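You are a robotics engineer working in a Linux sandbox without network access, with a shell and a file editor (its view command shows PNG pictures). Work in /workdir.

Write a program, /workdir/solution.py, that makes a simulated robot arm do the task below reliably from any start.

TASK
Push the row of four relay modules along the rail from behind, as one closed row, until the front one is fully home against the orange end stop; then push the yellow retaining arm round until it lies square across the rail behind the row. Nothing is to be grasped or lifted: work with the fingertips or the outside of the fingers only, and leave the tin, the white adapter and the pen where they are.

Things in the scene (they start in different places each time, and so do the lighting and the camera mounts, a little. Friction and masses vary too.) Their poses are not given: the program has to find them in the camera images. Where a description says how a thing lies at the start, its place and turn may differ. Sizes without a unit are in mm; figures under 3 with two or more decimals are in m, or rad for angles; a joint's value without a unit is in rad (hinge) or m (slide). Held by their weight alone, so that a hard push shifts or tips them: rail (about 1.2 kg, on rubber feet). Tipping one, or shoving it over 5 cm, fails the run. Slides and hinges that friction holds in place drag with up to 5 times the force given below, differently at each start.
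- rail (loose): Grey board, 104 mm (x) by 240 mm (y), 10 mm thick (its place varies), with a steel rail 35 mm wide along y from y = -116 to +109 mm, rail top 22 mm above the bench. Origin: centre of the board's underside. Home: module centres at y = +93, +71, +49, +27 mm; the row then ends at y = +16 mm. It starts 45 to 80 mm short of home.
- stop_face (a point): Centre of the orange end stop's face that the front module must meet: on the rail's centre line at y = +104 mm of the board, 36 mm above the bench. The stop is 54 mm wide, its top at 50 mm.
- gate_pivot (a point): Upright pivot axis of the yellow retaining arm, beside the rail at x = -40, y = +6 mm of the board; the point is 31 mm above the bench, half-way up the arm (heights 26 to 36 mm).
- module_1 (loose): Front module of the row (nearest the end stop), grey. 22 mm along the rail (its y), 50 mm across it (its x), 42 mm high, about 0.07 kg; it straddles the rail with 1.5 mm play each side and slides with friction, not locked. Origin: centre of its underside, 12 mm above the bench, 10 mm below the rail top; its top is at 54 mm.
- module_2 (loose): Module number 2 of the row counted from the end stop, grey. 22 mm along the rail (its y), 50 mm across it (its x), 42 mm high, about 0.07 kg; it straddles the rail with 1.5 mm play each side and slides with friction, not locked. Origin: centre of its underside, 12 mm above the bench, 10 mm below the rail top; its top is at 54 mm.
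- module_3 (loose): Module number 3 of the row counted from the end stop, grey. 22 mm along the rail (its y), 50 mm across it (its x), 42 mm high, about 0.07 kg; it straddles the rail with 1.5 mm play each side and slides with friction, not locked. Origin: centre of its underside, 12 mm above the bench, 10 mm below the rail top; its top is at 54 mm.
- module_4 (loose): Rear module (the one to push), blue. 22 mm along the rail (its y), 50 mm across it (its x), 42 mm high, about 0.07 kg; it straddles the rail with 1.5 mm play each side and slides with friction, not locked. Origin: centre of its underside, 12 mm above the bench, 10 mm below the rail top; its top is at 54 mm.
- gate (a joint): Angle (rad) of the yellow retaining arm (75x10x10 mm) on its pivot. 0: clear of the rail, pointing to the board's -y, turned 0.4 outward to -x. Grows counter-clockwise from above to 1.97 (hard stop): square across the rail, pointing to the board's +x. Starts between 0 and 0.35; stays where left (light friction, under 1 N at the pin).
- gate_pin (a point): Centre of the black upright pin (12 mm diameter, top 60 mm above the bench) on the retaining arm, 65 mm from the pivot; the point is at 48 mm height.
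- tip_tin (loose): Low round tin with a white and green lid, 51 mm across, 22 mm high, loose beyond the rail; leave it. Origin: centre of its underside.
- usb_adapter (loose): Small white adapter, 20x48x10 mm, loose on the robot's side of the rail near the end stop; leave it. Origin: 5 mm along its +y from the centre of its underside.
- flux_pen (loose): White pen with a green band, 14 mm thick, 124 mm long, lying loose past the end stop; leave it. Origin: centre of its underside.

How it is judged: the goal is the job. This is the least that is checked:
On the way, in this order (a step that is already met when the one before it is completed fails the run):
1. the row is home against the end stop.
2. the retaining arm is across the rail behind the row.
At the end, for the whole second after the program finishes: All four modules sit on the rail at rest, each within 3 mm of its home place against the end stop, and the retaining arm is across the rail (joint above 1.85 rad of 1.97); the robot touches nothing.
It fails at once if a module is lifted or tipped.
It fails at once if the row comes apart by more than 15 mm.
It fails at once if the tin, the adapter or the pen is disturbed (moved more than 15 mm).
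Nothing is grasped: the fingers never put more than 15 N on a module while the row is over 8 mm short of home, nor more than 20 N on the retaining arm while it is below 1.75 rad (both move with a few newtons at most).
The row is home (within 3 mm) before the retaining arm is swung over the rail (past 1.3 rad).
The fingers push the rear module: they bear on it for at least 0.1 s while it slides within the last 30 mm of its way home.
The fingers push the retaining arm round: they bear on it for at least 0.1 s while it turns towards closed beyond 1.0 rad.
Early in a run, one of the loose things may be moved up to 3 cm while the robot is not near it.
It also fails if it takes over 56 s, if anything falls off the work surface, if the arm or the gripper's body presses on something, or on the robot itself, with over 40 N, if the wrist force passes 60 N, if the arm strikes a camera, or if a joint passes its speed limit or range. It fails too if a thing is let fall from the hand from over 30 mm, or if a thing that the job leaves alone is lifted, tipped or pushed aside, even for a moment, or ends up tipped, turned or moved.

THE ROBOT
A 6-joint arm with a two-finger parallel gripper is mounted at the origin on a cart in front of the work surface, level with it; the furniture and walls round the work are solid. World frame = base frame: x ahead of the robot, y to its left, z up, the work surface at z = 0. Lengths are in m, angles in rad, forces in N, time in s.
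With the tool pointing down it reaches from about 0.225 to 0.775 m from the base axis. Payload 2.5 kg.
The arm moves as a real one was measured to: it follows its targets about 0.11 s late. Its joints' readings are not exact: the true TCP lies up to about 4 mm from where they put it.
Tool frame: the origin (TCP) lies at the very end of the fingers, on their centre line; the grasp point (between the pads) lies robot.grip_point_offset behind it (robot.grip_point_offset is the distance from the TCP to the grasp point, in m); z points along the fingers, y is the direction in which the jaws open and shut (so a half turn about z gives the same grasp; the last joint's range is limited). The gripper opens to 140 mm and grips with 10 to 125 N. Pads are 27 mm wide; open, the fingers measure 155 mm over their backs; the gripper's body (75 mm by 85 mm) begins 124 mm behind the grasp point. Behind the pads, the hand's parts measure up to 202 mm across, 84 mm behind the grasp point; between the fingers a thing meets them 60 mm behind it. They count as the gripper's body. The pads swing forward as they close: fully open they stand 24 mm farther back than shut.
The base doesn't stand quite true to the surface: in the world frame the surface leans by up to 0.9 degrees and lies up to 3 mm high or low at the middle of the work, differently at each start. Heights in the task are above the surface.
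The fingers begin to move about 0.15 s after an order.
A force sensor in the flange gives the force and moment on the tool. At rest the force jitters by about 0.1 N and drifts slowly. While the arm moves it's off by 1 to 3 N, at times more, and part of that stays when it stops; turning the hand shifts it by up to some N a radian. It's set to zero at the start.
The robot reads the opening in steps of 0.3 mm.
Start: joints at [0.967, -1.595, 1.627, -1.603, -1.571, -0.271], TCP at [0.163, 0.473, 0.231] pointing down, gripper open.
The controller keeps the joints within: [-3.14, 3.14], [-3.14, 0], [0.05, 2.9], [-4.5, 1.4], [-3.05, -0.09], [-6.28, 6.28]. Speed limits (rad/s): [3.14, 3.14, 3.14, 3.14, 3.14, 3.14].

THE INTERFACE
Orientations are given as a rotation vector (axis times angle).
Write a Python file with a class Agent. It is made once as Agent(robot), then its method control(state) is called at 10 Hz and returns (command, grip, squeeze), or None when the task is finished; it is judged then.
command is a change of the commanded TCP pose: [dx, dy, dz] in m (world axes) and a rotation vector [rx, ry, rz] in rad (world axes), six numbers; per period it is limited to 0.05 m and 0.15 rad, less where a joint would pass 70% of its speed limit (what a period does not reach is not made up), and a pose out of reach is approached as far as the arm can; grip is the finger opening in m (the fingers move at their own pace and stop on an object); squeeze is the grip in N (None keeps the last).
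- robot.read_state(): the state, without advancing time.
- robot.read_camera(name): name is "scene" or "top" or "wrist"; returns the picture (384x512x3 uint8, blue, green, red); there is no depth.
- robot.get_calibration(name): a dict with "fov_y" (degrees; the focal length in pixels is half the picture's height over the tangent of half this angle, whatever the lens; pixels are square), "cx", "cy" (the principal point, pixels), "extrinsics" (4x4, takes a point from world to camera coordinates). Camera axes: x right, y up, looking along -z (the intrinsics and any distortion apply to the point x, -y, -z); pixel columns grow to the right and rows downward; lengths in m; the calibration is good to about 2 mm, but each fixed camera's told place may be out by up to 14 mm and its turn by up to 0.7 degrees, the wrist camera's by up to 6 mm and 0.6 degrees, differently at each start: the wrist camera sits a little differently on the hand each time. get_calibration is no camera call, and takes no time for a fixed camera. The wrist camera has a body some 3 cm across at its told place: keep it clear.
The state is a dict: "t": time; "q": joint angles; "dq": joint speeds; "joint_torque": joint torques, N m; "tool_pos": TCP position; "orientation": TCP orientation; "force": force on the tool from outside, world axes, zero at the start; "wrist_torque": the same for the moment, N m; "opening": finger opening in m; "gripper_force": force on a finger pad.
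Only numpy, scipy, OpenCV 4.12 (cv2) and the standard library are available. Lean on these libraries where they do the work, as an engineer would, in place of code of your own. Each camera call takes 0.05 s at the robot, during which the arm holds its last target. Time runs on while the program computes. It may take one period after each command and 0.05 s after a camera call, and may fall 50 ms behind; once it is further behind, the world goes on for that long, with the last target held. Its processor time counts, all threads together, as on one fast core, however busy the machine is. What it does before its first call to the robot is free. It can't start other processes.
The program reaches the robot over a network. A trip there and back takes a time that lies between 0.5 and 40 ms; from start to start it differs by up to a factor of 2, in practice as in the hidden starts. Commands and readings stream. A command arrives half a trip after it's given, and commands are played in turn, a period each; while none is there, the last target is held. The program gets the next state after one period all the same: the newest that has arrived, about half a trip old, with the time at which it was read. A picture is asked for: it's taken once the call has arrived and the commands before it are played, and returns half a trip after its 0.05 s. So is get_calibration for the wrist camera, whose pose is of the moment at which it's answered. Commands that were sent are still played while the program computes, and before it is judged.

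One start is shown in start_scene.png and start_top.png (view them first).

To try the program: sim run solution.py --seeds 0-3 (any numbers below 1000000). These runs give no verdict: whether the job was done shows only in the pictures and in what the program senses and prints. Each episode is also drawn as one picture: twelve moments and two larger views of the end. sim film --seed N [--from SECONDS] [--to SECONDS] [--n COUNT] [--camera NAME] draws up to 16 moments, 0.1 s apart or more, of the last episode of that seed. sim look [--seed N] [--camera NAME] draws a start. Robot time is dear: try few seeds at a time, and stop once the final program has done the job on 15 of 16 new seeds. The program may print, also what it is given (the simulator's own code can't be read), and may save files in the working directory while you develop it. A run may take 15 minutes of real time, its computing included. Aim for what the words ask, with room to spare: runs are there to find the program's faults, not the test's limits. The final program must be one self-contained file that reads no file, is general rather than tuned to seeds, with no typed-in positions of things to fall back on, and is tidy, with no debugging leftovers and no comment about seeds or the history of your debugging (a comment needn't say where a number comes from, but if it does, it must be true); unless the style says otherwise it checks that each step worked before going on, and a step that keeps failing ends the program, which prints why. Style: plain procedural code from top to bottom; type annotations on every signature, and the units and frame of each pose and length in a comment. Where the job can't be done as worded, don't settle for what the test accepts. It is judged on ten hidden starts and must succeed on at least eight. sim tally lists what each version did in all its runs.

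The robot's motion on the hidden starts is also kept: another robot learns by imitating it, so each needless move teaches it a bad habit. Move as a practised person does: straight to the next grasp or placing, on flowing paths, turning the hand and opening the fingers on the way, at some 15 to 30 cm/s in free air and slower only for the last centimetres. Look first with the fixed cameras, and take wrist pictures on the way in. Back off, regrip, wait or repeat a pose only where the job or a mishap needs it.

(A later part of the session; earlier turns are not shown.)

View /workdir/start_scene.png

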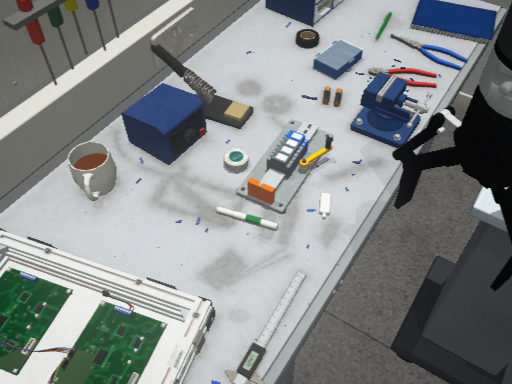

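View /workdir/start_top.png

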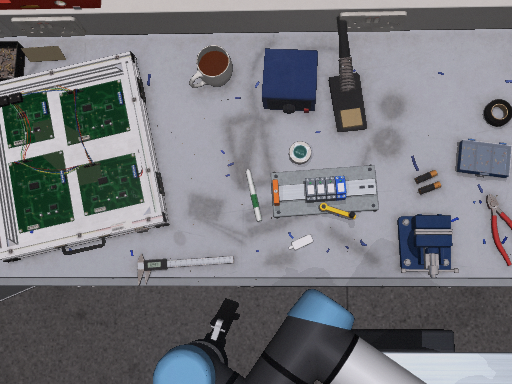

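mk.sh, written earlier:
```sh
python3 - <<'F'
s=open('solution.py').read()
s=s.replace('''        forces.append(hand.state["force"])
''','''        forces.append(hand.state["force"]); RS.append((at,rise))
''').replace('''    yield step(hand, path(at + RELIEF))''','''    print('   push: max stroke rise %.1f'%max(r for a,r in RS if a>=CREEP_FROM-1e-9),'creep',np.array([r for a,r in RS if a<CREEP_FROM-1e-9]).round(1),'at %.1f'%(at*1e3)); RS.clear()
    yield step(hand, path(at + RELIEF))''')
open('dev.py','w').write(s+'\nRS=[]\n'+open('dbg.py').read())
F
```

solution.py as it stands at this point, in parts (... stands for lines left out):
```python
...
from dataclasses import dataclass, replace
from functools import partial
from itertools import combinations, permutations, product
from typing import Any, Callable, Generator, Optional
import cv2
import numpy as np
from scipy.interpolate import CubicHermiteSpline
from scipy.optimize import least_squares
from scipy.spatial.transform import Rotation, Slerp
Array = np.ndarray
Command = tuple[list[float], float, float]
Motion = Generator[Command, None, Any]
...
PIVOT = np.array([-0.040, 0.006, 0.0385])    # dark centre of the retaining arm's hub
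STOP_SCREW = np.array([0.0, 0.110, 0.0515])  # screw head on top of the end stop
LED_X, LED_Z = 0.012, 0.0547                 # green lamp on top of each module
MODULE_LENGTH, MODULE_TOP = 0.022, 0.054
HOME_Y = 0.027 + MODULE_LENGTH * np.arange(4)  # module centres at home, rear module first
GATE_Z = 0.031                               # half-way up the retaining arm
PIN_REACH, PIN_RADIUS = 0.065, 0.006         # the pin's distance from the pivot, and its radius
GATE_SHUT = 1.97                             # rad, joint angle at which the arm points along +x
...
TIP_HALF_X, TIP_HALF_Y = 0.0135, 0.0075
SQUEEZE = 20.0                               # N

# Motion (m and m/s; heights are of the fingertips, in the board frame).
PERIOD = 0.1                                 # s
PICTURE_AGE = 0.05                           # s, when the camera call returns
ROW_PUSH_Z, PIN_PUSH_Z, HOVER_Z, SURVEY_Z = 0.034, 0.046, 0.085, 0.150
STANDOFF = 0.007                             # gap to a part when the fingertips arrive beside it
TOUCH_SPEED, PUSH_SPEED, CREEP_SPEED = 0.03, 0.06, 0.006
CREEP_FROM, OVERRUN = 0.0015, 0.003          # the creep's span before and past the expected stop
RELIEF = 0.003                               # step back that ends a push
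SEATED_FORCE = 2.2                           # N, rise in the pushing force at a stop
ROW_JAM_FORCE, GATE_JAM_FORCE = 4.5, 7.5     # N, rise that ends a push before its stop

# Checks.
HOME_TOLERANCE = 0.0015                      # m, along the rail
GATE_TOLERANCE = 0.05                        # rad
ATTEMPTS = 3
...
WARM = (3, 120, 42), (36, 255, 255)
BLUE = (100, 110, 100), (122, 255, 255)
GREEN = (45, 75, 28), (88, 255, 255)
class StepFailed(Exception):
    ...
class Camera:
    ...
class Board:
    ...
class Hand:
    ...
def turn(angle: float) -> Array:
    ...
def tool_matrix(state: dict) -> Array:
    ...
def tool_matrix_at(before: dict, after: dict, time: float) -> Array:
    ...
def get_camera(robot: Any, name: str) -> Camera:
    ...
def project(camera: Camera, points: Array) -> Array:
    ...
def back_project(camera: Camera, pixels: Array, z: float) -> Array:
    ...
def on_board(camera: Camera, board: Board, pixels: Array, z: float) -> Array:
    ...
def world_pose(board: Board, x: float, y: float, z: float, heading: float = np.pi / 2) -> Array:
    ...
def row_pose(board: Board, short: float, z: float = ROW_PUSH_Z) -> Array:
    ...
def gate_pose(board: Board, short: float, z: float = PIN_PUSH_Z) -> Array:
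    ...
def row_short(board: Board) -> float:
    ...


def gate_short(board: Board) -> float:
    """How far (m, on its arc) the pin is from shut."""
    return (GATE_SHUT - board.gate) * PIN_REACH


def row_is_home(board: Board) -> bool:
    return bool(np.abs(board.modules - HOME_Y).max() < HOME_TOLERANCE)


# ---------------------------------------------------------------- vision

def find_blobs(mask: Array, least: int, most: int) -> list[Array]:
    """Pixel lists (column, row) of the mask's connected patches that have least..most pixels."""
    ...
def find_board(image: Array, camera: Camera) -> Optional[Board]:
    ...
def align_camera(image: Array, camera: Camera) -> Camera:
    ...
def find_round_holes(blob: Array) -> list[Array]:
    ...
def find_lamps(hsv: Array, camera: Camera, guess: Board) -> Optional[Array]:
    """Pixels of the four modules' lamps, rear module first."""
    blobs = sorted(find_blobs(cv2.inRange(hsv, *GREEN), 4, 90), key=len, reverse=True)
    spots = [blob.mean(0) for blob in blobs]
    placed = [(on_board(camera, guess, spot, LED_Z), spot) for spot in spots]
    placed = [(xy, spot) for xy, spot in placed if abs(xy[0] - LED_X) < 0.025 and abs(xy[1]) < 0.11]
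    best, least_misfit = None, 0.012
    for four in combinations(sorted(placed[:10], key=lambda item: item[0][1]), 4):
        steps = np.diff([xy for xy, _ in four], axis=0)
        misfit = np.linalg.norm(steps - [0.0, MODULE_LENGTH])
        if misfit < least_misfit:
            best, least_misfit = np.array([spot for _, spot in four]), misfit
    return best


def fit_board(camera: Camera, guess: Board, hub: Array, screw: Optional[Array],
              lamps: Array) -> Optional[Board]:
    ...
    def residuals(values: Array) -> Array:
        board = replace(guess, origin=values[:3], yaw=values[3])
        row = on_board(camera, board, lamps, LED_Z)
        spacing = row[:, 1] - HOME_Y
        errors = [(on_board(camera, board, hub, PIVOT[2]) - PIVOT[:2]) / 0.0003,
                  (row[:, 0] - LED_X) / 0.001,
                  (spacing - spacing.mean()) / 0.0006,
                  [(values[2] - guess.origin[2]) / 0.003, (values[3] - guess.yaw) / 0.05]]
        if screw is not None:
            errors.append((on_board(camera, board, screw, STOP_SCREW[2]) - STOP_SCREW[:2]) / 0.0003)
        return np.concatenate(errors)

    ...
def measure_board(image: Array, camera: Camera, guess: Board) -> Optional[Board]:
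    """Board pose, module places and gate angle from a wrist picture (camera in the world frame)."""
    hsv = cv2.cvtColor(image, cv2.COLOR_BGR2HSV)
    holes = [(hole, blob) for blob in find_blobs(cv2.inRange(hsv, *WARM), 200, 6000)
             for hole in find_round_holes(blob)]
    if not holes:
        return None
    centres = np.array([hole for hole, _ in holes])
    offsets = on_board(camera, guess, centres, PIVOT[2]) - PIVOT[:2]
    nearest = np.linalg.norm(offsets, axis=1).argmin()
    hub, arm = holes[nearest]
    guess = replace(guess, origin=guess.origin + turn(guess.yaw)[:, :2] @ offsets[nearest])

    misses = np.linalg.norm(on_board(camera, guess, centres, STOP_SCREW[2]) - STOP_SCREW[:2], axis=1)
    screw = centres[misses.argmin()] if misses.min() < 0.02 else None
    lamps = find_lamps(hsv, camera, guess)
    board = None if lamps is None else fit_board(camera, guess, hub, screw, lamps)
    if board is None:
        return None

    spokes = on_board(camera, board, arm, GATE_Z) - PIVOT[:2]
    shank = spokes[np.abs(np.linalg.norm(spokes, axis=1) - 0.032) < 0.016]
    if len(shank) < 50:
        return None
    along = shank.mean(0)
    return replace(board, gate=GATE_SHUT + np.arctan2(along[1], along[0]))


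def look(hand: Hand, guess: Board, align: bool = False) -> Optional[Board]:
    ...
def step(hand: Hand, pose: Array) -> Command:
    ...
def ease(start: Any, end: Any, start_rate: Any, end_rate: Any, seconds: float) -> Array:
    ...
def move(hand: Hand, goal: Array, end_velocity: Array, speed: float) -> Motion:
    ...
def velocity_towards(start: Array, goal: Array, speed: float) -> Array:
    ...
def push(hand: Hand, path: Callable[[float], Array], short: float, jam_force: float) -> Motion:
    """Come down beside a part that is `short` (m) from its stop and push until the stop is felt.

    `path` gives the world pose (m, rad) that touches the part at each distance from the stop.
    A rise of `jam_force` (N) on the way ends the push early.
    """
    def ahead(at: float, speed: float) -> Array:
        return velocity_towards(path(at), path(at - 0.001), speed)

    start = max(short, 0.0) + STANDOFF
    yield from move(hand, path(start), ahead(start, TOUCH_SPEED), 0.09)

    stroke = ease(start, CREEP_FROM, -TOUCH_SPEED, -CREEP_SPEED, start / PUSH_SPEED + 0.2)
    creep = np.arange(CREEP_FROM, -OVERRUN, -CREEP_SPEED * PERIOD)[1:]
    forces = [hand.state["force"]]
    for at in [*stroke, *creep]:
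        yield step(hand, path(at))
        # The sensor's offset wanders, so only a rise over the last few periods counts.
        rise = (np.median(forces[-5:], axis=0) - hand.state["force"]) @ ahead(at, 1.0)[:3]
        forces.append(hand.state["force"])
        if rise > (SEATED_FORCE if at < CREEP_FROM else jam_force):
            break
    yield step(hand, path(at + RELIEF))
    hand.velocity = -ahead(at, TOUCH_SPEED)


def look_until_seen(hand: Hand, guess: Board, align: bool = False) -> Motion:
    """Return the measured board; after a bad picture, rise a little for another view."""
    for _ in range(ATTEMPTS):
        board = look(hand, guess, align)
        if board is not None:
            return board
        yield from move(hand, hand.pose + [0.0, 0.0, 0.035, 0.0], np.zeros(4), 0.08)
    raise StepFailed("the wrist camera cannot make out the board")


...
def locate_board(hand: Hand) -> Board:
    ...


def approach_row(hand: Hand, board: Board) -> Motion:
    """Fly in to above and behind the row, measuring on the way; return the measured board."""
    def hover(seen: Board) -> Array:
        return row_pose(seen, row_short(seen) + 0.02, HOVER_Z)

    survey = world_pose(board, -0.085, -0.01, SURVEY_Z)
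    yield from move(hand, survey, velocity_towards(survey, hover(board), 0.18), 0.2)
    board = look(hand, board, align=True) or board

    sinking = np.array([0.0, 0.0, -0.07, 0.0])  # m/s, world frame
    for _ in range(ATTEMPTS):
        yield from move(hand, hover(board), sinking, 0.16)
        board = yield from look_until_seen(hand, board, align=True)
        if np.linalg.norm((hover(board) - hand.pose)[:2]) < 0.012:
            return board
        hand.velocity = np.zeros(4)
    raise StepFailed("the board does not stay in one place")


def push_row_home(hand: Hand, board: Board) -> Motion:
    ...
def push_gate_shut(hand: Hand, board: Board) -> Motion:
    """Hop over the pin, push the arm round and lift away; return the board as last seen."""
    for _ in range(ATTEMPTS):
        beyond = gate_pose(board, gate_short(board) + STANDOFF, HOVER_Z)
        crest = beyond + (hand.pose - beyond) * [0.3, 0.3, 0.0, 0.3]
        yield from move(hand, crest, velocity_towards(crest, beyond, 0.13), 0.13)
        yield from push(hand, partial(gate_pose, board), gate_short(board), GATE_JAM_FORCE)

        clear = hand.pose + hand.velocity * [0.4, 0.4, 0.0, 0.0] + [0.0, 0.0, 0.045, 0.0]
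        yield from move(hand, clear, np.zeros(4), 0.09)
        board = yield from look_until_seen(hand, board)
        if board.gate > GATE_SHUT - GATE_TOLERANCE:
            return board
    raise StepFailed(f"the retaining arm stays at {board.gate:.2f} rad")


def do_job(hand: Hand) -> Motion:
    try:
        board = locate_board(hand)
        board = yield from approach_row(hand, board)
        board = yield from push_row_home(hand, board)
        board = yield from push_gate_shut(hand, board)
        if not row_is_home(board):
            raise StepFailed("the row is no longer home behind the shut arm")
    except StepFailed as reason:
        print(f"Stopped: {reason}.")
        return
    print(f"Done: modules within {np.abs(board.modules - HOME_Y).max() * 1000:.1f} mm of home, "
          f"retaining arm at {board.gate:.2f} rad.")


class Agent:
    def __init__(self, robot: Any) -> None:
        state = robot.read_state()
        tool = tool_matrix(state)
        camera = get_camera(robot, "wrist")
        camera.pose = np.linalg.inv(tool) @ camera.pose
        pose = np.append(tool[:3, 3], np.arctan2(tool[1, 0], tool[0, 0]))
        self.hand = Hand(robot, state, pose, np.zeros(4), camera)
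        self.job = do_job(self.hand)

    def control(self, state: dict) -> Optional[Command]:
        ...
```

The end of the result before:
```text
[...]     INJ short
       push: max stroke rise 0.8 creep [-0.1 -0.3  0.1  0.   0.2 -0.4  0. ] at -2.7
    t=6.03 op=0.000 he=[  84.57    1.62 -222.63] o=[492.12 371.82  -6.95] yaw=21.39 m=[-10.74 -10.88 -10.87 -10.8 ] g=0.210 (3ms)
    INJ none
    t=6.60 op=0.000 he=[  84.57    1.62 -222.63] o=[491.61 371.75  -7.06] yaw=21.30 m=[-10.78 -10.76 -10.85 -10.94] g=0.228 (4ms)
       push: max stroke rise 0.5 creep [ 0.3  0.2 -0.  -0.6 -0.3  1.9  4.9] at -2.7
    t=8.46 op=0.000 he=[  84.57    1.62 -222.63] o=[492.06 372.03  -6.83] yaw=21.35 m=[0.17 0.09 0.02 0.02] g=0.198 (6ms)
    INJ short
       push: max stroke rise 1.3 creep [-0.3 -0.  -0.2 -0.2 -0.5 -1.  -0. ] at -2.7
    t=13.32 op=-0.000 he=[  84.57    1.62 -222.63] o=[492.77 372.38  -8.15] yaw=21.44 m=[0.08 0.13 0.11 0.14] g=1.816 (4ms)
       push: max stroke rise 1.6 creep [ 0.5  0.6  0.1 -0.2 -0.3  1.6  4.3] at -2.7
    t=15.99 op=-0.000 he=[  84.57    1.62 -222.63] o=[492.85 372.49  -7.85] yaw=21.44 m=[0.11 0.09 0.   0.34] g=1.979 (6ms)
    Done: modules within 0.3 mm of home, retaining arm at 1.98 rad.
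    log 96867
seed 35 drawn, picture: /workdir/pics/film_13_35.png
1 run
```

```bash
cd /workdir; python3 - <<'E'
s=open('solution.py').read()
def rep(a,b):
    global s
    assert s.count(a)==1,a
    s=s.replace(a,b)
rep("0.0015, 0.003  ","0.0015, 0.004  ")
rep('''def row_is_home(board: Board) -> bool:
''','''def row_is_home(board: Board) -> bool:
    """Whether all four modules are at their home places."""
''')
rep('''def do_job(hand: Hand) -> Motion:
''','''def do_job(hand: Hand) -> Motion:
    """The whole job, one command a period; prints how it ended."""
''')
rep('''    placed = [(xy, spot) for xy''','''    # Keep the spots along the rail; four of them must lie a module apart (m, board frame).
    placed = [(xy, spot) for xy''')
rep('''        board = replace(guess, origin=values[:3], yaw=values[3])
''','''        """Errors over their spreads (m, board frame; rad) for a world origin (m) and yaw (rad)."""
        board = replace(guess, origin=values[:3], yaw=values[3])
''')
rep('''    centres = np.array([hole''','''    # The hub is the hole nearest its expected place (offsets and misses: m, board frame).
    centres = np.array([hole''')
rep('''    spokes = on_board''','''    # The arm's direction is that of its shank, between hub and pin (m, board frame).
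    spokes = on_board''')
rep('''    def ahead(at: float, speed: float) -> Array:
''','''    def ahead(at: float, speed: float) -> Array:
        """World velocity along the path, `at` (m) from the stop, at a speed (m/s)."""
''')
rep('''        yield from move(hand, hand.pose + [0.0, 0.0, 0.035, 0.0], np.zeros(4), 0.08)''','''        higher = hand.pose + [0.0, 0.0, 0.035, 0.0]  # m, world frame
        yield from move(hand, higher, np.zeros(4), 0.08)''')
rep('''    def hover(seen: Board) -> Array:
''','''    def hover(seen: Board) -> Array:
        """World pose (m, rad) above the rail, a little behind the row."""
''')
rep('''    survey = world_pose''','''    # From this world pose (m, rad) the wrist camera sees the whole board beside the fingers.
    survey = world_pose''')
rep('''        if np.linalg.norm((hover''','''        # Go down only if the row lies (m, world frame) about where the last picture put it.
        if np.linalg.norm((hover''')
rep('''        beyond = gate_pose''','''        # World poses (m, rad): above the pin's outer side, and the top of the hop towards it.
        beyond = gate_pose''')
rep('''        clear = hand.pose''','''        # World pose (m, rad) back from the pin and above it.
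        clear = hand.pose''')
rep('''        pose = np.append(tool[:3, 3], np.arctan2(tool[1, 0], tool[0, 0]))''','''        pose = np.append(tool[:3, 3], np.arctan2(tool[1, 0], tool[0, 0]))  # m, rad, world frame''')
rep('''np.linalg.inv(tool) @ camera.pose
''','''np.linalg.inv(tool) @ camera.pose  # m, tool frame
''')
open('solution.py','w').write(s)
E
sed -n '1,60p;275,450p' solution.py; sim run solution.py --seeds 100-107
```

```text
"""Push a row of relay modules home along its rail, then push the retaining arm shut behind it.

Both pushes are made with the outside of the shut fingers, pointing down. The top camera finds
the board roughly, wrist pictures on the way in find it exactly, the force sensor tells when a
push has met its stop, and a wrist picture checks each result.

Lengths are in m, angles in rad, forces in N and times in s. Frames:
  world  the robot's base frame, z up.
  board  origin at the centre of the board's underside, y along the rail towards the stop, z up.
  tool   origin at the fingertips, z along the fingers, y across the jaws, x to the wrist camera.
A "pose" is [x, y, z, heading] of the downward tool, heading being the direction of its x axis.
"""
from dataclasses import dataclass, replace
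from functools import partial
from itertools import combinations, permutations, product
from typing import Any, Callable, Generator, Optional

import cv2
import numpy as np
from scipy.interpolate import CubicHermiteSpline
from scipy.optimize import least_squares
from scipy.spatial.transform import Rotation, Slerp

Array = np.ndarray
Command = tuple[list[float], float, float]
Motion = Generator[Command, None, Any]

# The board's parts (m, board frame).
PIVOT = np.array([-0.040, 0.006, 0.0385])    # dark centre of the retaining arm's hub
STOP_SCREW = np.array([0.0, 0.110, 0.0515])  # screw head on top of the end stop
LED_X, LED_Z = 0.012, 0.0547                 # green lamp on top of each module
MODULE_LENGTH, MODULE_TOP = 0.022, 0.054
HOME_Y = 0.027 + MODULE_LENGTH * np.arange(4)  # module centres at home, rear module first
GATE_Z = 0.031                               # half-way up the retaining arm
PIN_REACH, PIN_RADIUS = 0.065, 0.006         # the pin's distance from the pivot, and its radius
GATE_SHUT = 1.97                             # rad, joint angle at which the arm points along +x

# The shut fingertips (m, tool frame).
TIP_HALF_X, TIP_HALF_Y = 0.0135, 0.0075
SQUEEZE = 20.0                               # N

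# Motion (m and m/s; heights are of the fingertips, in the board frame).
PERIOD = 0.1                                 # s
PICTURE_AGE = 0.05                           # s, when the camera call returns
ROW_PUSH_Z, PIN_PUSH_Z, HOVER_Z, SURVEY_Z = 0.034, 0.046, 0.085, 0.150
STANDOFF = 0.007                             # gap to a part when the fingertips arrive beside it
TOUCH_SPEED, PUSH_SPEED, CREEP_SPEED = 0.03, 0.06, 0.006
CREEP_FROM, OVERRUN = 0.0015, 0.004          # the creep's span before and past the expected stop
RELIEF = 0.003                               # step back that ends a push
SEATED_FORCE = 2.2                           # N, rise in the pushing force at a stop
ROW_JAM_FORCE, GATE_JAM_FORCE = 4.5, 7.5     # N, rise that ends a push before its stop

# Checks.
HOME_TOLERANCE = 0.0015                      # m, along the rail
GATE_TOLERANCE = 0.05                        # rad
ATTEMPTS = 3

# Colour ranges (OpenCV HSV). "Warm" takes in both the orange stop and the yellow arm.
WARM = (3, 120, 42), (36, 255, 255)
BLUE = (100, 110, 100), (122, 255, 255)
    if np.abs(fit.fun).max() > 6:
        return None
    board = replace(guess, origin=fit.x[:3], yaw=fit.x[3])
    return replace(board, modules=on_board(camera, board, lamps, LED_Z)[:, 1])


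def measure_board(image: Array, camera: Camera, guess: Board) -> Optional[Board]:
    """Board pose, module places and gate angle from a wrist picture (camera in the world frame)."""
    hsv = cv2.cvtColor(image, cv2.COLOR_BGR2HSV)
    holes = [(hole, blob) for blob in find_blobs(cv2.inRange(hsv, *WARM), 200, 6000)
             for hole in find_round_holes(blob)]
    if not holes:
        return None
    # The hub is the hole nearest its expected place (offsets and misses: m, board frame).
    centres = np.array([hole for hole, _ in holes])
    offsets = on_board(camera, guess, centres, PIVOT[2]) - PIVOT[:2]
    nearest = np.linalg.norm(offsets, axis=1).argmin()
    hub, arm = holes[nearest]
    guess = replace(guess, origin=guess.origin + turn(guess.yaw)[:, :2] @ offsets[nearest])

    misses = np.linalg.norm(on_board(camera, guess, centres, STOP_SCREW[2]) - STOP_SCREW[:2], axis=1)
    screw = centres[misses.argmin()] if misses.min() < 0.02 else None
    lamps = find_lamps(hsv, camera, guess)
    board = None if lamps is None else fit_board(camera, guess, hub, screw, lamps)
    if board is None:
        return None

    # The arm's direction is that of its shank, between hub and pin (m, board frame).
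    spokes = on_board(camera, board, arm, GATE_Z) - PIVOT[:2]
    shank = spokes[np.abs(np.linalg.norm(spokes, axis=1) - 0.032) < 0.016]
    if len(shank) < 50:
        return None
    along = shank.mean(0)
    return replace(board, gate=GATE_SHUT + np.arctan2(along[1], along[0]))


def look(hand: Hand, guess: Board, align: bool = False) -> Optional[Board]:
    """Measure the board in a new wrist picture; `align` if the fingertips stand clear in it."""
    before = hand.state
    image = hand.robot.read_camera("wrist")
    hand.state = hand.robot.read_state()
    if align and hand.state["opening"] < 0.001:
        hand.camera = align_camera(image, hand.camera)
    tool = tool_matrix_at(before, hand.state, hand.state["t"] - PICTURE_AGE)
    return measure_board(image, replace(hand.camera, pose=tool @ hand.camera.pose), guess)


# ---------------------------------------------------------------- motion

def step(hand: Hand, pose: Array) -> Command:
    """The command that takes the hand to a pose (m, rad, world frame) in one period."""
    change = pose - hand.pose
    hand.pose, hand.velocity = pose, change / PERIOD
    return [*change[:3], 0.0, 0.0, change[3]], 0.0, SQUEEZE


def ease(start: Any, end: Any, start_rate: Any, end_rate: Any, seconds: float) -> Array:
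    """One value a period along the cubic from start to end with the given rates (per s)."""
    count = max(int(np.ceil(seconds / PERIOD)), 2)
    curve = CubicHermiteSpline([0, count * PERIOD], [start, end], [start_rate, end_rate])
    return curve(np.arange(1, count + 1) * PERIOD)


def move(hand: Hand, goal: Array, end_velocity: Array, speed: float) -> Motion:
    """Glide at a mean speed (m/s) to a world pose, passing it with end_velocity (m/s, rad/s)."""
    change = goal - hand.pose
    seconds = max(np.linalg.norm(change[:3]) / speed, abs(change[3]) / 0.8)
    for pose in ease(hand.pose, goal, hand.velocity, end_velocity, seconds):
        yield step(hand, pose)
    hand.velocity = end_velocity


def velocity_towards(start: Array, goal: Array, speed: float) -> Array:
    """Velocity (m/s, rad/s, world frame) from one world pose towards another, at a speed (m/s)."""
    return (goal - start) * speed / np.linalg.norm((goal - start)[:3])


def push(hand: Hand, path: Callable[[float], Array], short: float, jam_force: float) -> Motion:
    """Come down beside a part that is `short` (m) from its stop and push until the stop is felt.

    `path` gives the world pose (m, rad) that touches the part at each distance from the stop.
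    A rise of `jam_force` (N) on the way ends the push early.
    """
    def ahead(at: float, speed: float) -> Array:
        """World velocity along the path, `at` (m) from the stop, at a speed (m/s)."""
        return velocity_towards(path(at), path(at - 0.001), speed)

    start = max(short, 0.0) + STANDOFF
    yield from move(hand, path(start), ahead(start, TOUCH_SPEED), 0.09)

    stroke = ease(start, CREEP_FROM, -TOUCH_SPEED, -CREEP_SPEED, start / PUSH_SPEED + 0.2)
    creep = np.arange(CREEP_FROM, -OVERRUN, -CREEP_SPEED * PERIOD)[1:]
    forces = [hand.state["force"]]
    for at in [*stroke, *creep]:
        yield step(hand, path(at))
        # The sensor's offset wanders, so only a rise over the last few periods counts.
        rise = (np.median(forces[-5:], axis=0) - hand.state["force"]) @ ahead(at, 1.0)[:3]
        forces.append(hand.state["force"])
        if rise > (SEATED_FORCE if at < CREEP_FROM else jam_force):
            break
    yield step(hand, path(at + RELIEF))
    hand.velocity = -ahead(at, TOUCH_SPEED)


def look_until_seen(hand: Hand, guess: Board, align: bool = False) -> Motion:
    """Return the measured board; after a bad picture, rise a little for another view."""
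    for _ in range(ATTEMPTS):
        board = look(hand, guess, align)
        if board is not None:
            return board
        higher = hand.pose + [0.0, 0.0, 0.035, 0.0]  # m, world frame
        yield from move(hand, higher, np.zeros(4), 0.08)
    raise StepFailed("the wrist camera cannot make out the board")


# ---------------------------------------------------------------- the job

def locate_board(hand: Hand) -> Board:
    """The board as the top camera sees it."""
    for _ in range(ATTEMPTS):
        board = find_board(hand.robot.read_camera("top"), get_camera(hand.robot, "top"))
        if board is not None:
            return board
    raise StepFailed("the top camera cannot find the board")


def approach_row(hand: Hand, board: Board) -> Motion:
    """Fly in to above and behind the row, measuring on the way; return the measured board."""
    def hover(seen: Board) -> Array:
        """World pose (m, rad) above the rail, a little behind the row."""
        return row_pose(seen, row_short(seen) + 0.02, HOVER_Z)

    # From this world pose (m, rad) the wrist camera sees the whole board beside the fingers.
    survey = world_pose(board, -0.085, -0.01, SURVEY_Z)
    yield from move(hand, survey, velocity_towards(survey, hover(board), 0.18), 0.2)
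    board = look(hand, board, align=True) or board

    sinking = np.array([0.0, 0.0, -0.07, 0.0])  # m/s, world frame
    for _ in range(ATTEMPTS):
        yield from move(hand, hover(board), sinking, 0.16)
        board = yield from look_until_seen(hand, board, align=True)
        # Go down only if the row lies (m, world frame) about where the last picture put it.
        if np.linalg.norm((hover(board) - hand.pose)[:2]) < 0.012:
            return board
        hand.velocity = np.zeros(4)
    raise StepFailed("the board does not stay in one place")


def push_row_home(hand: Hand, board: Board) -> Motion:
    """Push the row against the end stop; return the board as seen with the row home."""
    for _ in range(ATTEMPTS):
        yield from push(hand, partial(row_pose, board), row_short(board), ROW_JAM_FORCE)
        seen = yield from look_until_seen(hand, board)
        # The hand now hides part of the retaining arm, so its earlier angle is the better one.
        board = replace(seen, gate=board.gate)
        if row_is_home(board):
            return board
    raise StepFailed(f"the row stays {row_short(board) * 1000:.1f} mm short of home")


def push_gate_shut(hand: Hand, board: Board) -> Motion:
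    """Hop over the pin, push the arm round and lift away; return the board as last seen."""
    for _ in range(ATTEMPTS):
        # World poses (m, rad): above the pin's outer side, and the top of the hop towards it.
        beyond = gate_pose(board, gate_short(board) + STANDOFF, HOVER_Z)
        crest = beyond + (hand.pose - beyond) * [0.3, 0.3, 0.0, 0.3]
        yield from move(hand, crest, velocity_towards(crest, beyond, 0.13), 0.13)
        yield from push(hand, partial(gate_pose, board), gate_short(board), GATE_JAM_FORCE)

        # World pose (m, rad) back from the pin and above it.
        clear = hand.pose + hand.velocity * [0.4, 0.4, 0.0, 0.0] + [0.0, 0.0, 0.045, 0.0]
        yield from move(hand, clear, np.zeros(4), 0.09)
        board = yield from look_until_seen(hand, board)
        if board.gate > GATE_SHUT - GATE_TOLERANCE:
            return board
    raise StepFailed(f"the retaining arm stays at {board.gate:.2f} rad")
seed 100: ran (11.14 s)
  peaks (forces smoothed over 0.04 s; joint_speed as a share of its limit): {'wrist_N': 7.2, 'joint_speed': 0.35}
  printed:
    Done: modules within 0.3 mm of home, retaining arm at 1.98 rad.
seed 101: ran (10.66 s)
  peaks (forces smoothed over 0.04 s; joint_speed as a share of its limit): {'wrist_N': 7.6, 'joint_speed': 0.34}
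  printed:
    Done: modules within 0.3 mm of home, retaining arm at 1.97 rad.
seed 102: ran (11.85 s)
  peaks (forces smoothed over 0.04 s; joint_speed as a share of its limit): {'wrist_N': 6.85, 'joint_speed': 0.34}
  printed:
    Done: modules within 0.3 mm of home, retaining arm at 1.98 rad.
seed 103: ran (12.24 s)
  peaks (forces smoothed over 0.04 s; joint_speed as a share of its limit): {'wrist_N': 5.81, 'joint_speed': 0.34}
  printed:
    Done: modules within 0.2 mm of home, retaining arm at 1.98 rad.
seed 104: ran (11.23 s)
  peaks (forces smoothed over 0.04 s; joint_speed as a share of its limit): {'wrist_N': 6.72, 'joint_speed': 0.34}
  printed:
    Done: modules within 0.1 mm of home, retaining arm at 1.97 rad.
seed 105: ran (11.64 s)
  peaks (forces smoothed over 0.04 s; joint_speed as a share of its limit): {'wrist_N': 7.26, 'joint_speed': 0.34}
  printed:
    Done: modules within 0.3 mm of home, retaining arm at 1.97 rad.
seed 106: ran (11.82 s)
  peaks (forces smoothed over 0.04 s; joint_speed as a share of its limit): {'wrist_N': 5.31, 'joint_speed': 0.34}
  printed:
    Done: modules within 0.2 mm of home, retaining arm at 1.98 rad.
seed 107: ran (12.13 s)
  peaks (forces smoothed over 0.04 s; joint_speed as a share of its limit): {'wrist_N': 6.45, 'joint_speed': 0.33}
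  printed:
    Done: modules within 0.2 mm of home, retaining arm at 1.97 rad.
seed 100 drawn, picture: /workdir/pics/film_21_100.png
seed 101 drawn, picture: /workdir/pics/film_21_101.png
seed 102 drawn, picture: /workdir/pics/film_21_102.png
seed 103 drawn, picture: /workdir/pics/film_21_103.png
seed 104 drawn, picture: /workdir/pics/film_21_104.png
seed 105 drawn, picture: /workdir/pics/film_21_105.png
seed 106 drawn, picture: /workdir/pics/film_21_106.png
seed 107 drawn, picture: /workdir/pics/film_21_107.png
8 run
```

```bash
cd /workdir; sim run solution.py --seeds 108-115 | grep -v drawn; python3 -c "
import cv2,numpy as np,glob,subprocess
t=[]
for s in range(100,116):
    f=cv2.imread(glob.glob(f'pics/film_*_{s}.png')[-1]);end=cv2.resize(f[-450:,600:],(512,384),interpolation=cv2.INTER_AREA)
    p=subprocess.check_output(['sim','look','--seed',str(s),'--camera','top'],text=True).split()[1];st=cv2.imread(p)
    w=cv2.resize(f[-450:,:600][60:400,60:600],(270,170),interpolation=cv2.INTER_AREA)
    x=np.hstack([st[105:275,190:400],end[105:275,190:400],w]);cv2.putText(x,str(s),(2,14),0,.5,(0,0,255),2);t.append(x)
cv2.imwrite('m.png',np.vstack([np.hstack(t[i:i+2]) for i in range(0,16,2)]))"; sim tally
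```

View /workdir/m.png

```text
seed 108: ran (12.26 s)
  peaks (forces smoothed over 0.04 s; joint_speed as a share of its limit): {'wrist_N': 6.52, 'joint_speed': 0.35}
  printed:
    Done: modules within 0.3 mm of home, retaining arm at 1.99 rad.
seed 109: ran (11.22 s)
  peaks (forces smoothed over 0.04 s; joint_speed as a share of its limit): {'wrist_N': 4.7, 'joint_speed': 0.34}
  printed:
    Done: modules within 0.2 mm of home, retaining arm at 1.97 rad.
seed 110: ran (10.63 s)
  peaks (forces smoothed over 0.04 s; joint_speed as a share of its limit): {'wrist_N': 7.96, 'joint_speed': 0.33}
  printed:
    Done: modules within 0.1 mm of home, retaining arm at 1.97 rad.
seed 111: ran (11.53 s)
  peaks (forces smoothed over 0.04 s; joint_speed as a share of its limit): {'wrist_N': 6.03, 'joint_speed': 0.33}
  printed:
    Done: modules within 0.4 mm of home, retaining arm at 1.96 rad.
seed 112: ran (11.49 s)
  peaks (forces smoothed over 0.04 s; joint_speed as a share of its limit): {'wrist_N': 6.13, 'joint_speed': 0.36}
  printed:
    Done: modules within 0.4 mm of home, retaining arm at 1.97 rad.
seed 113: ran (11.07 s)
  peaks (forces smoothed over 0.04 s; joint_speed as a share of its limit): {'wrist_N': 6.54, 'joint_speed': 0.32}
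  printed:
    Done: modules within 0.4 mm of home, retaining arm at 1.97 rad.
seed 114: ran (11.66 s)
  peaks (forces smoothed over 0.04 s; joint_speed as a share of its limit): {'wrist_N': 6.95, 'joint_speed': 0.34}
  printed:
    Done: modules within 0.5 mm of home, retaining arm at 1.98 rad.
seed 115: ran (12.16 s)
  peaks (forces smoothed over 0.04 s; joint_speed as a share of its limit): {'wrist_N': 6.53, 'joint_speed': 0.35}
  printed:
    Done: modules within 0.3 mm of home, retaining arm at 1.98 rad.
8 run
version 1, probe.py: 1 runs, on seeds 0; peak wrist force 0 N, highest fall 0 mm, largest shift of a thing to be left alone 0 mm
version 2, probe.py: 3 runs, on seeds 0-2; peak wrist force 1 N, highest fall 0 mm, largest shift of a thing to be left alone 0 mm
version 3, dev.py: 2 runs, on seeds 0-1; peak wrist force 9 N, highest fall 0 mm, largest shift of a thing to be left alone 0 mm
version 4, dev.py: 6 runs, on seeds 1,20,23-24,29,41; peak wrist force 9 N, highest fall 0 mm, largest shift of a thing to be left alone 0 mm
version 5, inj.py: 1 runs, on seeds 35; peak wrist force 7 N, highest fall 0 mm, largest shift of a thing to be left alone 0 mm
version 6, solution.py as it stands: 16 runs, on seeds 100-115; peak wrist force 8 N, highest fall 0 mm, largest shift of a thing to be left alone 0 mm
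```

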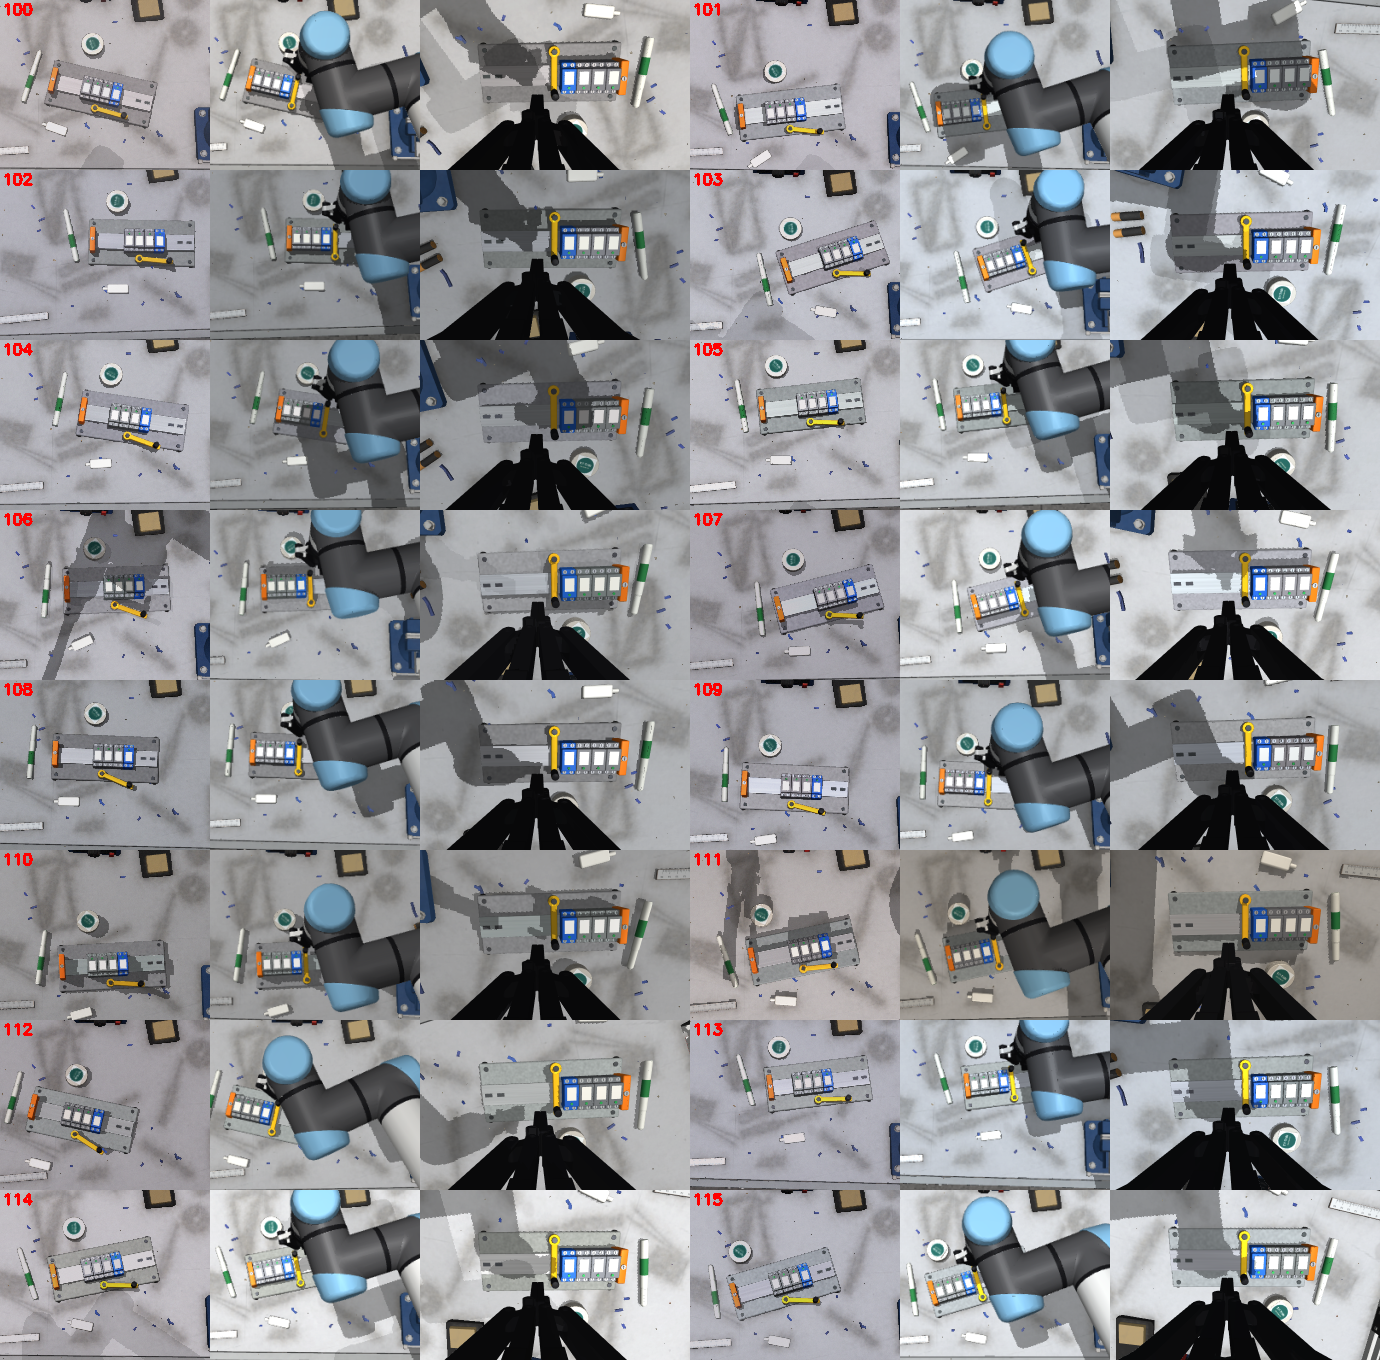

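```bash
cd /workdir; for s in $(seq 100 115); do cp $(sim look --seed $s --camera top | awk '{print $2}') t/top_$s.png; done; cat > m3.py <<'E'
import solution as S,pickle,glob,cv2,numpy as np
cal=pickle.load(open('d/p_4679.pkl','rb'))[0][2];tc=S.Camera(np.linalg.inv(cal['extrinsics']),192/np.tan(np.radians(cal['fov_y'])/2),np.array([cal['cx'],cal['cy']]))
ims={f:cv2.imread(f) for f in glob.glob('t/top_*.png')};ref={f:S.find_board(i,tc) for f,i in ims.items()}
h=cv2.cvtColor(ims['t/top_106.png'],cv2.COLOR_BGR2HSV)[170:200,320:337];print(np.percentile(h[...,2][(h[...,1]>110)&(h[...,0]>100)],[10,50,90]))
for v in (100,60,45):
  S.BLUE=(100,110,v),(122,255,255)
  for k in (1,.8,.6,.45):
    r={f:S.find_board((i*k).astype(np.uint8),tc) for f,i in ims.items()}
    print(v,k,'none',[f[6:-4] for f in r if r[f] is None][:8],sum(b is None for b in r.values()),'max err %.1f mm %.1f deg'%tuple(np.max([[np.linalg.norm(b.origin-ref[f].origin)*1e3,abs(np.degrees(b.yaw-ref[f].yaw))] for f,b in r.items() if b]+[[0,0]],0)))
E
python3 m3.py
```

```text
[ 69.8 121.  127. ]
100 1 none [] 0 max err 0.0 mm 0.0 deg
100 0.8 none ['106'] 1 max err 3.5 mm 1.8 deg
100 0.6 none ['45', '106'] 2 max err 5.9 mm 3.1 deg
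100 0.45 none ['115', '102', '28', '11', '110', '45', '32', '23'] 49 max err 3.0 mm 1.4 deg
60 1 none [] 0 max err 6.3 mm 3.3 deg
60 0.8 none [] 0 max err 5.7 mm 2.9 deg
60 0.6 none [] 0 max err 1.1 mm 1.0 deg
60 0.45 none ['106'] 1 max err 4.2 mm 2.2 deg
45 1 none [] 0 max err 7.8 mm 4.1 deg
45 0.8 none [] 0 max err 7.3 mm 3.7 deg
45 0.6 none [] 0 max err 5.6 mm 3.2 deg
45 0.45 none [] 0 max err 2.0 mm 1.5 deg
```

```bash
cd /workdir; sed -i 's/^BLUE = (100, 110, 100)/BLUE = (100, 110, 45)/' solution.py; sim run solution.py --seeds 200-207 | grep -v -e drawn -e printed
```

```text
seed 200: ran (11.12 s)
  peaks (forces smoothed over 0.04 s; joint_speed as a share of its limit): {'wrist_N': 8.13, 'joint_speed': 0.36}
    Done: modules within 0.3 mm of home, retaining arm at 1.97 rad.
seed 201: ran (11.47 s)
  peaks (forces smoothed over 0.04 s; joint_speed as a share of its limit): {'wrist_N': 7.69, 'joint_speed': 0.33}
    Done: modules within 0.5 mm of home, retaining arm at 1.99 rad.
seed 202: ran (11.95 s)
  peaks (forces smoothed over 0.04 s; joint_speed as a share of its limit): {'wrist_N': 7.02, 'joint_speed': 0.33}
    Done: modules within 0.2 mm of home, retaining arm at 1.98 rad.
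seed 203: ran (11.47 s)
  peaks (forces smoothed over 0.04 s; joint_speed as a share of its limit): {'wrist_N': 6.85, 'joint_speed': 0.35}
    Done: modules within 0.5 mm of home, retaining arm at 1.97 rad.
seed 204: ran (11.74 s)
  peaks (forces smoothed over 0.04 s; joint_speed as a share of its limit): {'wrist_N': 7.8, 'joint_speed': 0.35}
    Done: modules within 0.3 mm of home, retaining arm at 1.97 rad.
seed 205: ran (11.65 s)
  peaks (forces smoothed over 0.04 s; joint_speed as a share of its limit): {'wrist_N': 9.03, 'joint_speed': 0.36}
    Done: modules within 0.2 mm of home, retaining arm at 1.98 rad.
seed 206: ran (11.64 s)
  peaks (forces smoothed over 0.04 s; joint_speed as a share of its limit): {'wrist_N': 7.11, 'joint_speed': 0.34}
    Done: modules within 0.4 mm of home, retaining arm at 1.97 rad.
seed 207: ran (11.06 s)
  peaks (forces smoothed over 0.04 s; joint_speed as a share of its limit): {'wrist_N': 5.35, 'joint_speed': 0.34}
    Done: modules within 0.3 mm of home, retaining arm at 1.98 rad.
8 run
```

```bash
cd /workdir; sim run solution.py --seeds 208-215 | grep -v -e drawn -e printed; python3 -c "
import cv2,numpy as np,glob
t=[]
for s in range(200,216):
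    f=cv2.imread(glob.glob(f'pics/film_*_{s}.png')[-1]);x=f[-450:,:600][70:350,150:560].copy();cv2.putText(x,str(s),(2,14),0,.5,(0,0,255),2);t.append(x)
cv2.imwrite('m.png',np.vstack([np.hstack(t[i:i+4]) for i in range(0,16,4)]))"; sim tally | tail -1; sim film --seed 205 --from 2.8 --to 10 --n 16 --camera wrist
```

View /workdir/m.png

```text
seed 208: ran (11.15 s)
  peaks (forces smoothed over 0.04 s; joint_speed as a share of its limit): {'wrist_N': 7.17, 'joint_speed': 0.34}
    Done: modules within 0.2 mm of home, retaining arm at 1.98 rad.
seed 209: ran (11.93 s)
  peaks (forces smoothed over 0.04 s; joint_speed as a share of its limit): {'wrist_N': 7.48, 'joint_speed': 0.35}
    Done: modules within 0.3 mm of home, retaining arm at 1.97 rad.
seed 210: ran (11.45 s)
  peaks (forces smoothed over 0.04 s; joint_speed as a share of its limit): {'wrist_N': 6.07, 'joint_speed': 0.34}
    Done: modules within 0.3 mm of home, retaining arm at 1.98 rad.
seed 211: ran (11.57 s)
  peaks (forces smoothed over 0.04 s; joint_speed as a share of its limit): {'wrist_N': 7.21, 'joint_speed': 0.33}
    Done: modules within 0.2 mm of home, retaining arm at 1.97 rad.
seed 212: ran (11.85 s)
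  peaks (forces smoothed over 0.04 s; joint_speed as a share of its limit): {'wrist_N': 6.18, 'joint_speed': 0.34}
    Done: modules within 0.5 mm of home, retaining arm at 1.97 rad.
seed 213: ran (10.94 s)
  peaks (forces smoothed over 0.04 s; joint_speed as a share of its limit): {'wrist_N': 5.65, 'joint_speed': 0.35}
    Done: modules within 0.2 mm of home, retaining arm at 1.98 rad.
seed 214: ran (11.25 s)
  peaks (forces smoothed over 0.04 s; joint_speed as a share of its limit): {'wrist_N': 6.65, 'joint_speed': 0.39}
    Done: modules within 0.3 mm of home, retaining arm at 1.98 rad.
seed 215: ran (12.35 s)
  peaks (forces smoothed over 0.04 s; joint_speed as a share of its limit): {'wrist_N': 5.81, 'joint_speed': 0.33}
    Done: modules within 0.2 mm of home, retaining arm at 1.97 rad.
8 run
version 7, solution.py as it stands: 16 runs, on seeds 200-215; peak wrist force 9 N, highest fall 0 mm, largest shift of a thing to be left alone 0 mm
picture: /workdir/pics/part_0_205.png
```

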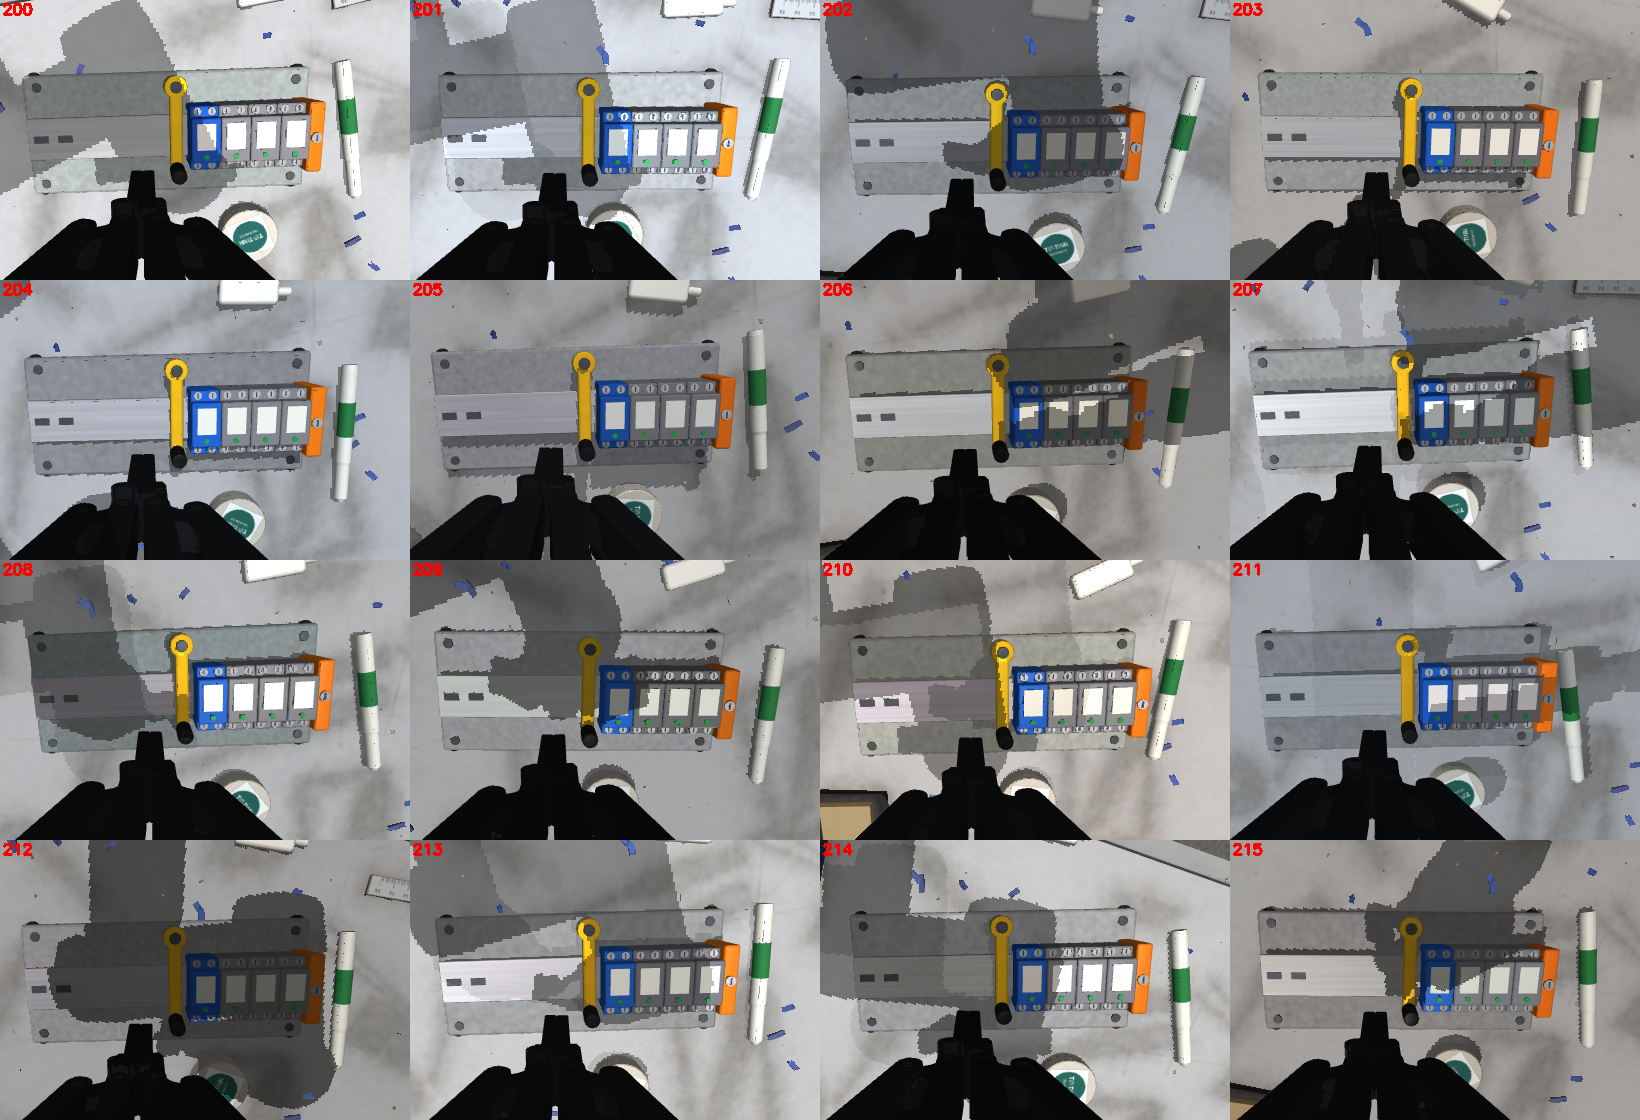

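View /workdir/pics/part_0_205.png

```bash
cd /workdir; rm -rf probe.py dev.py inj.py dbg.py ba.py offl.py tr.py marg.py m3.py mk.sh m.png m2.png d t __pycache__; ls
```

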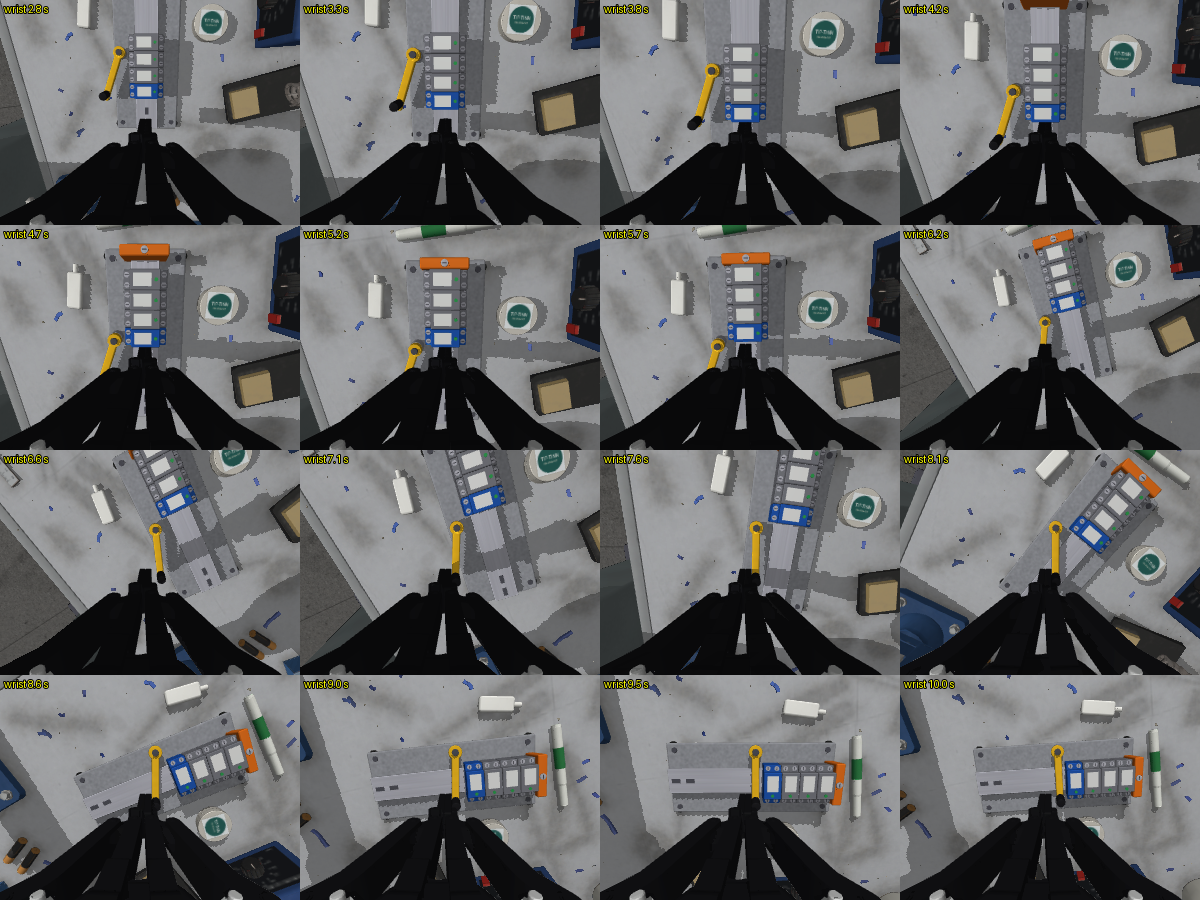

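```text
pics
solution.py
start_scene.png
start_top.png
```

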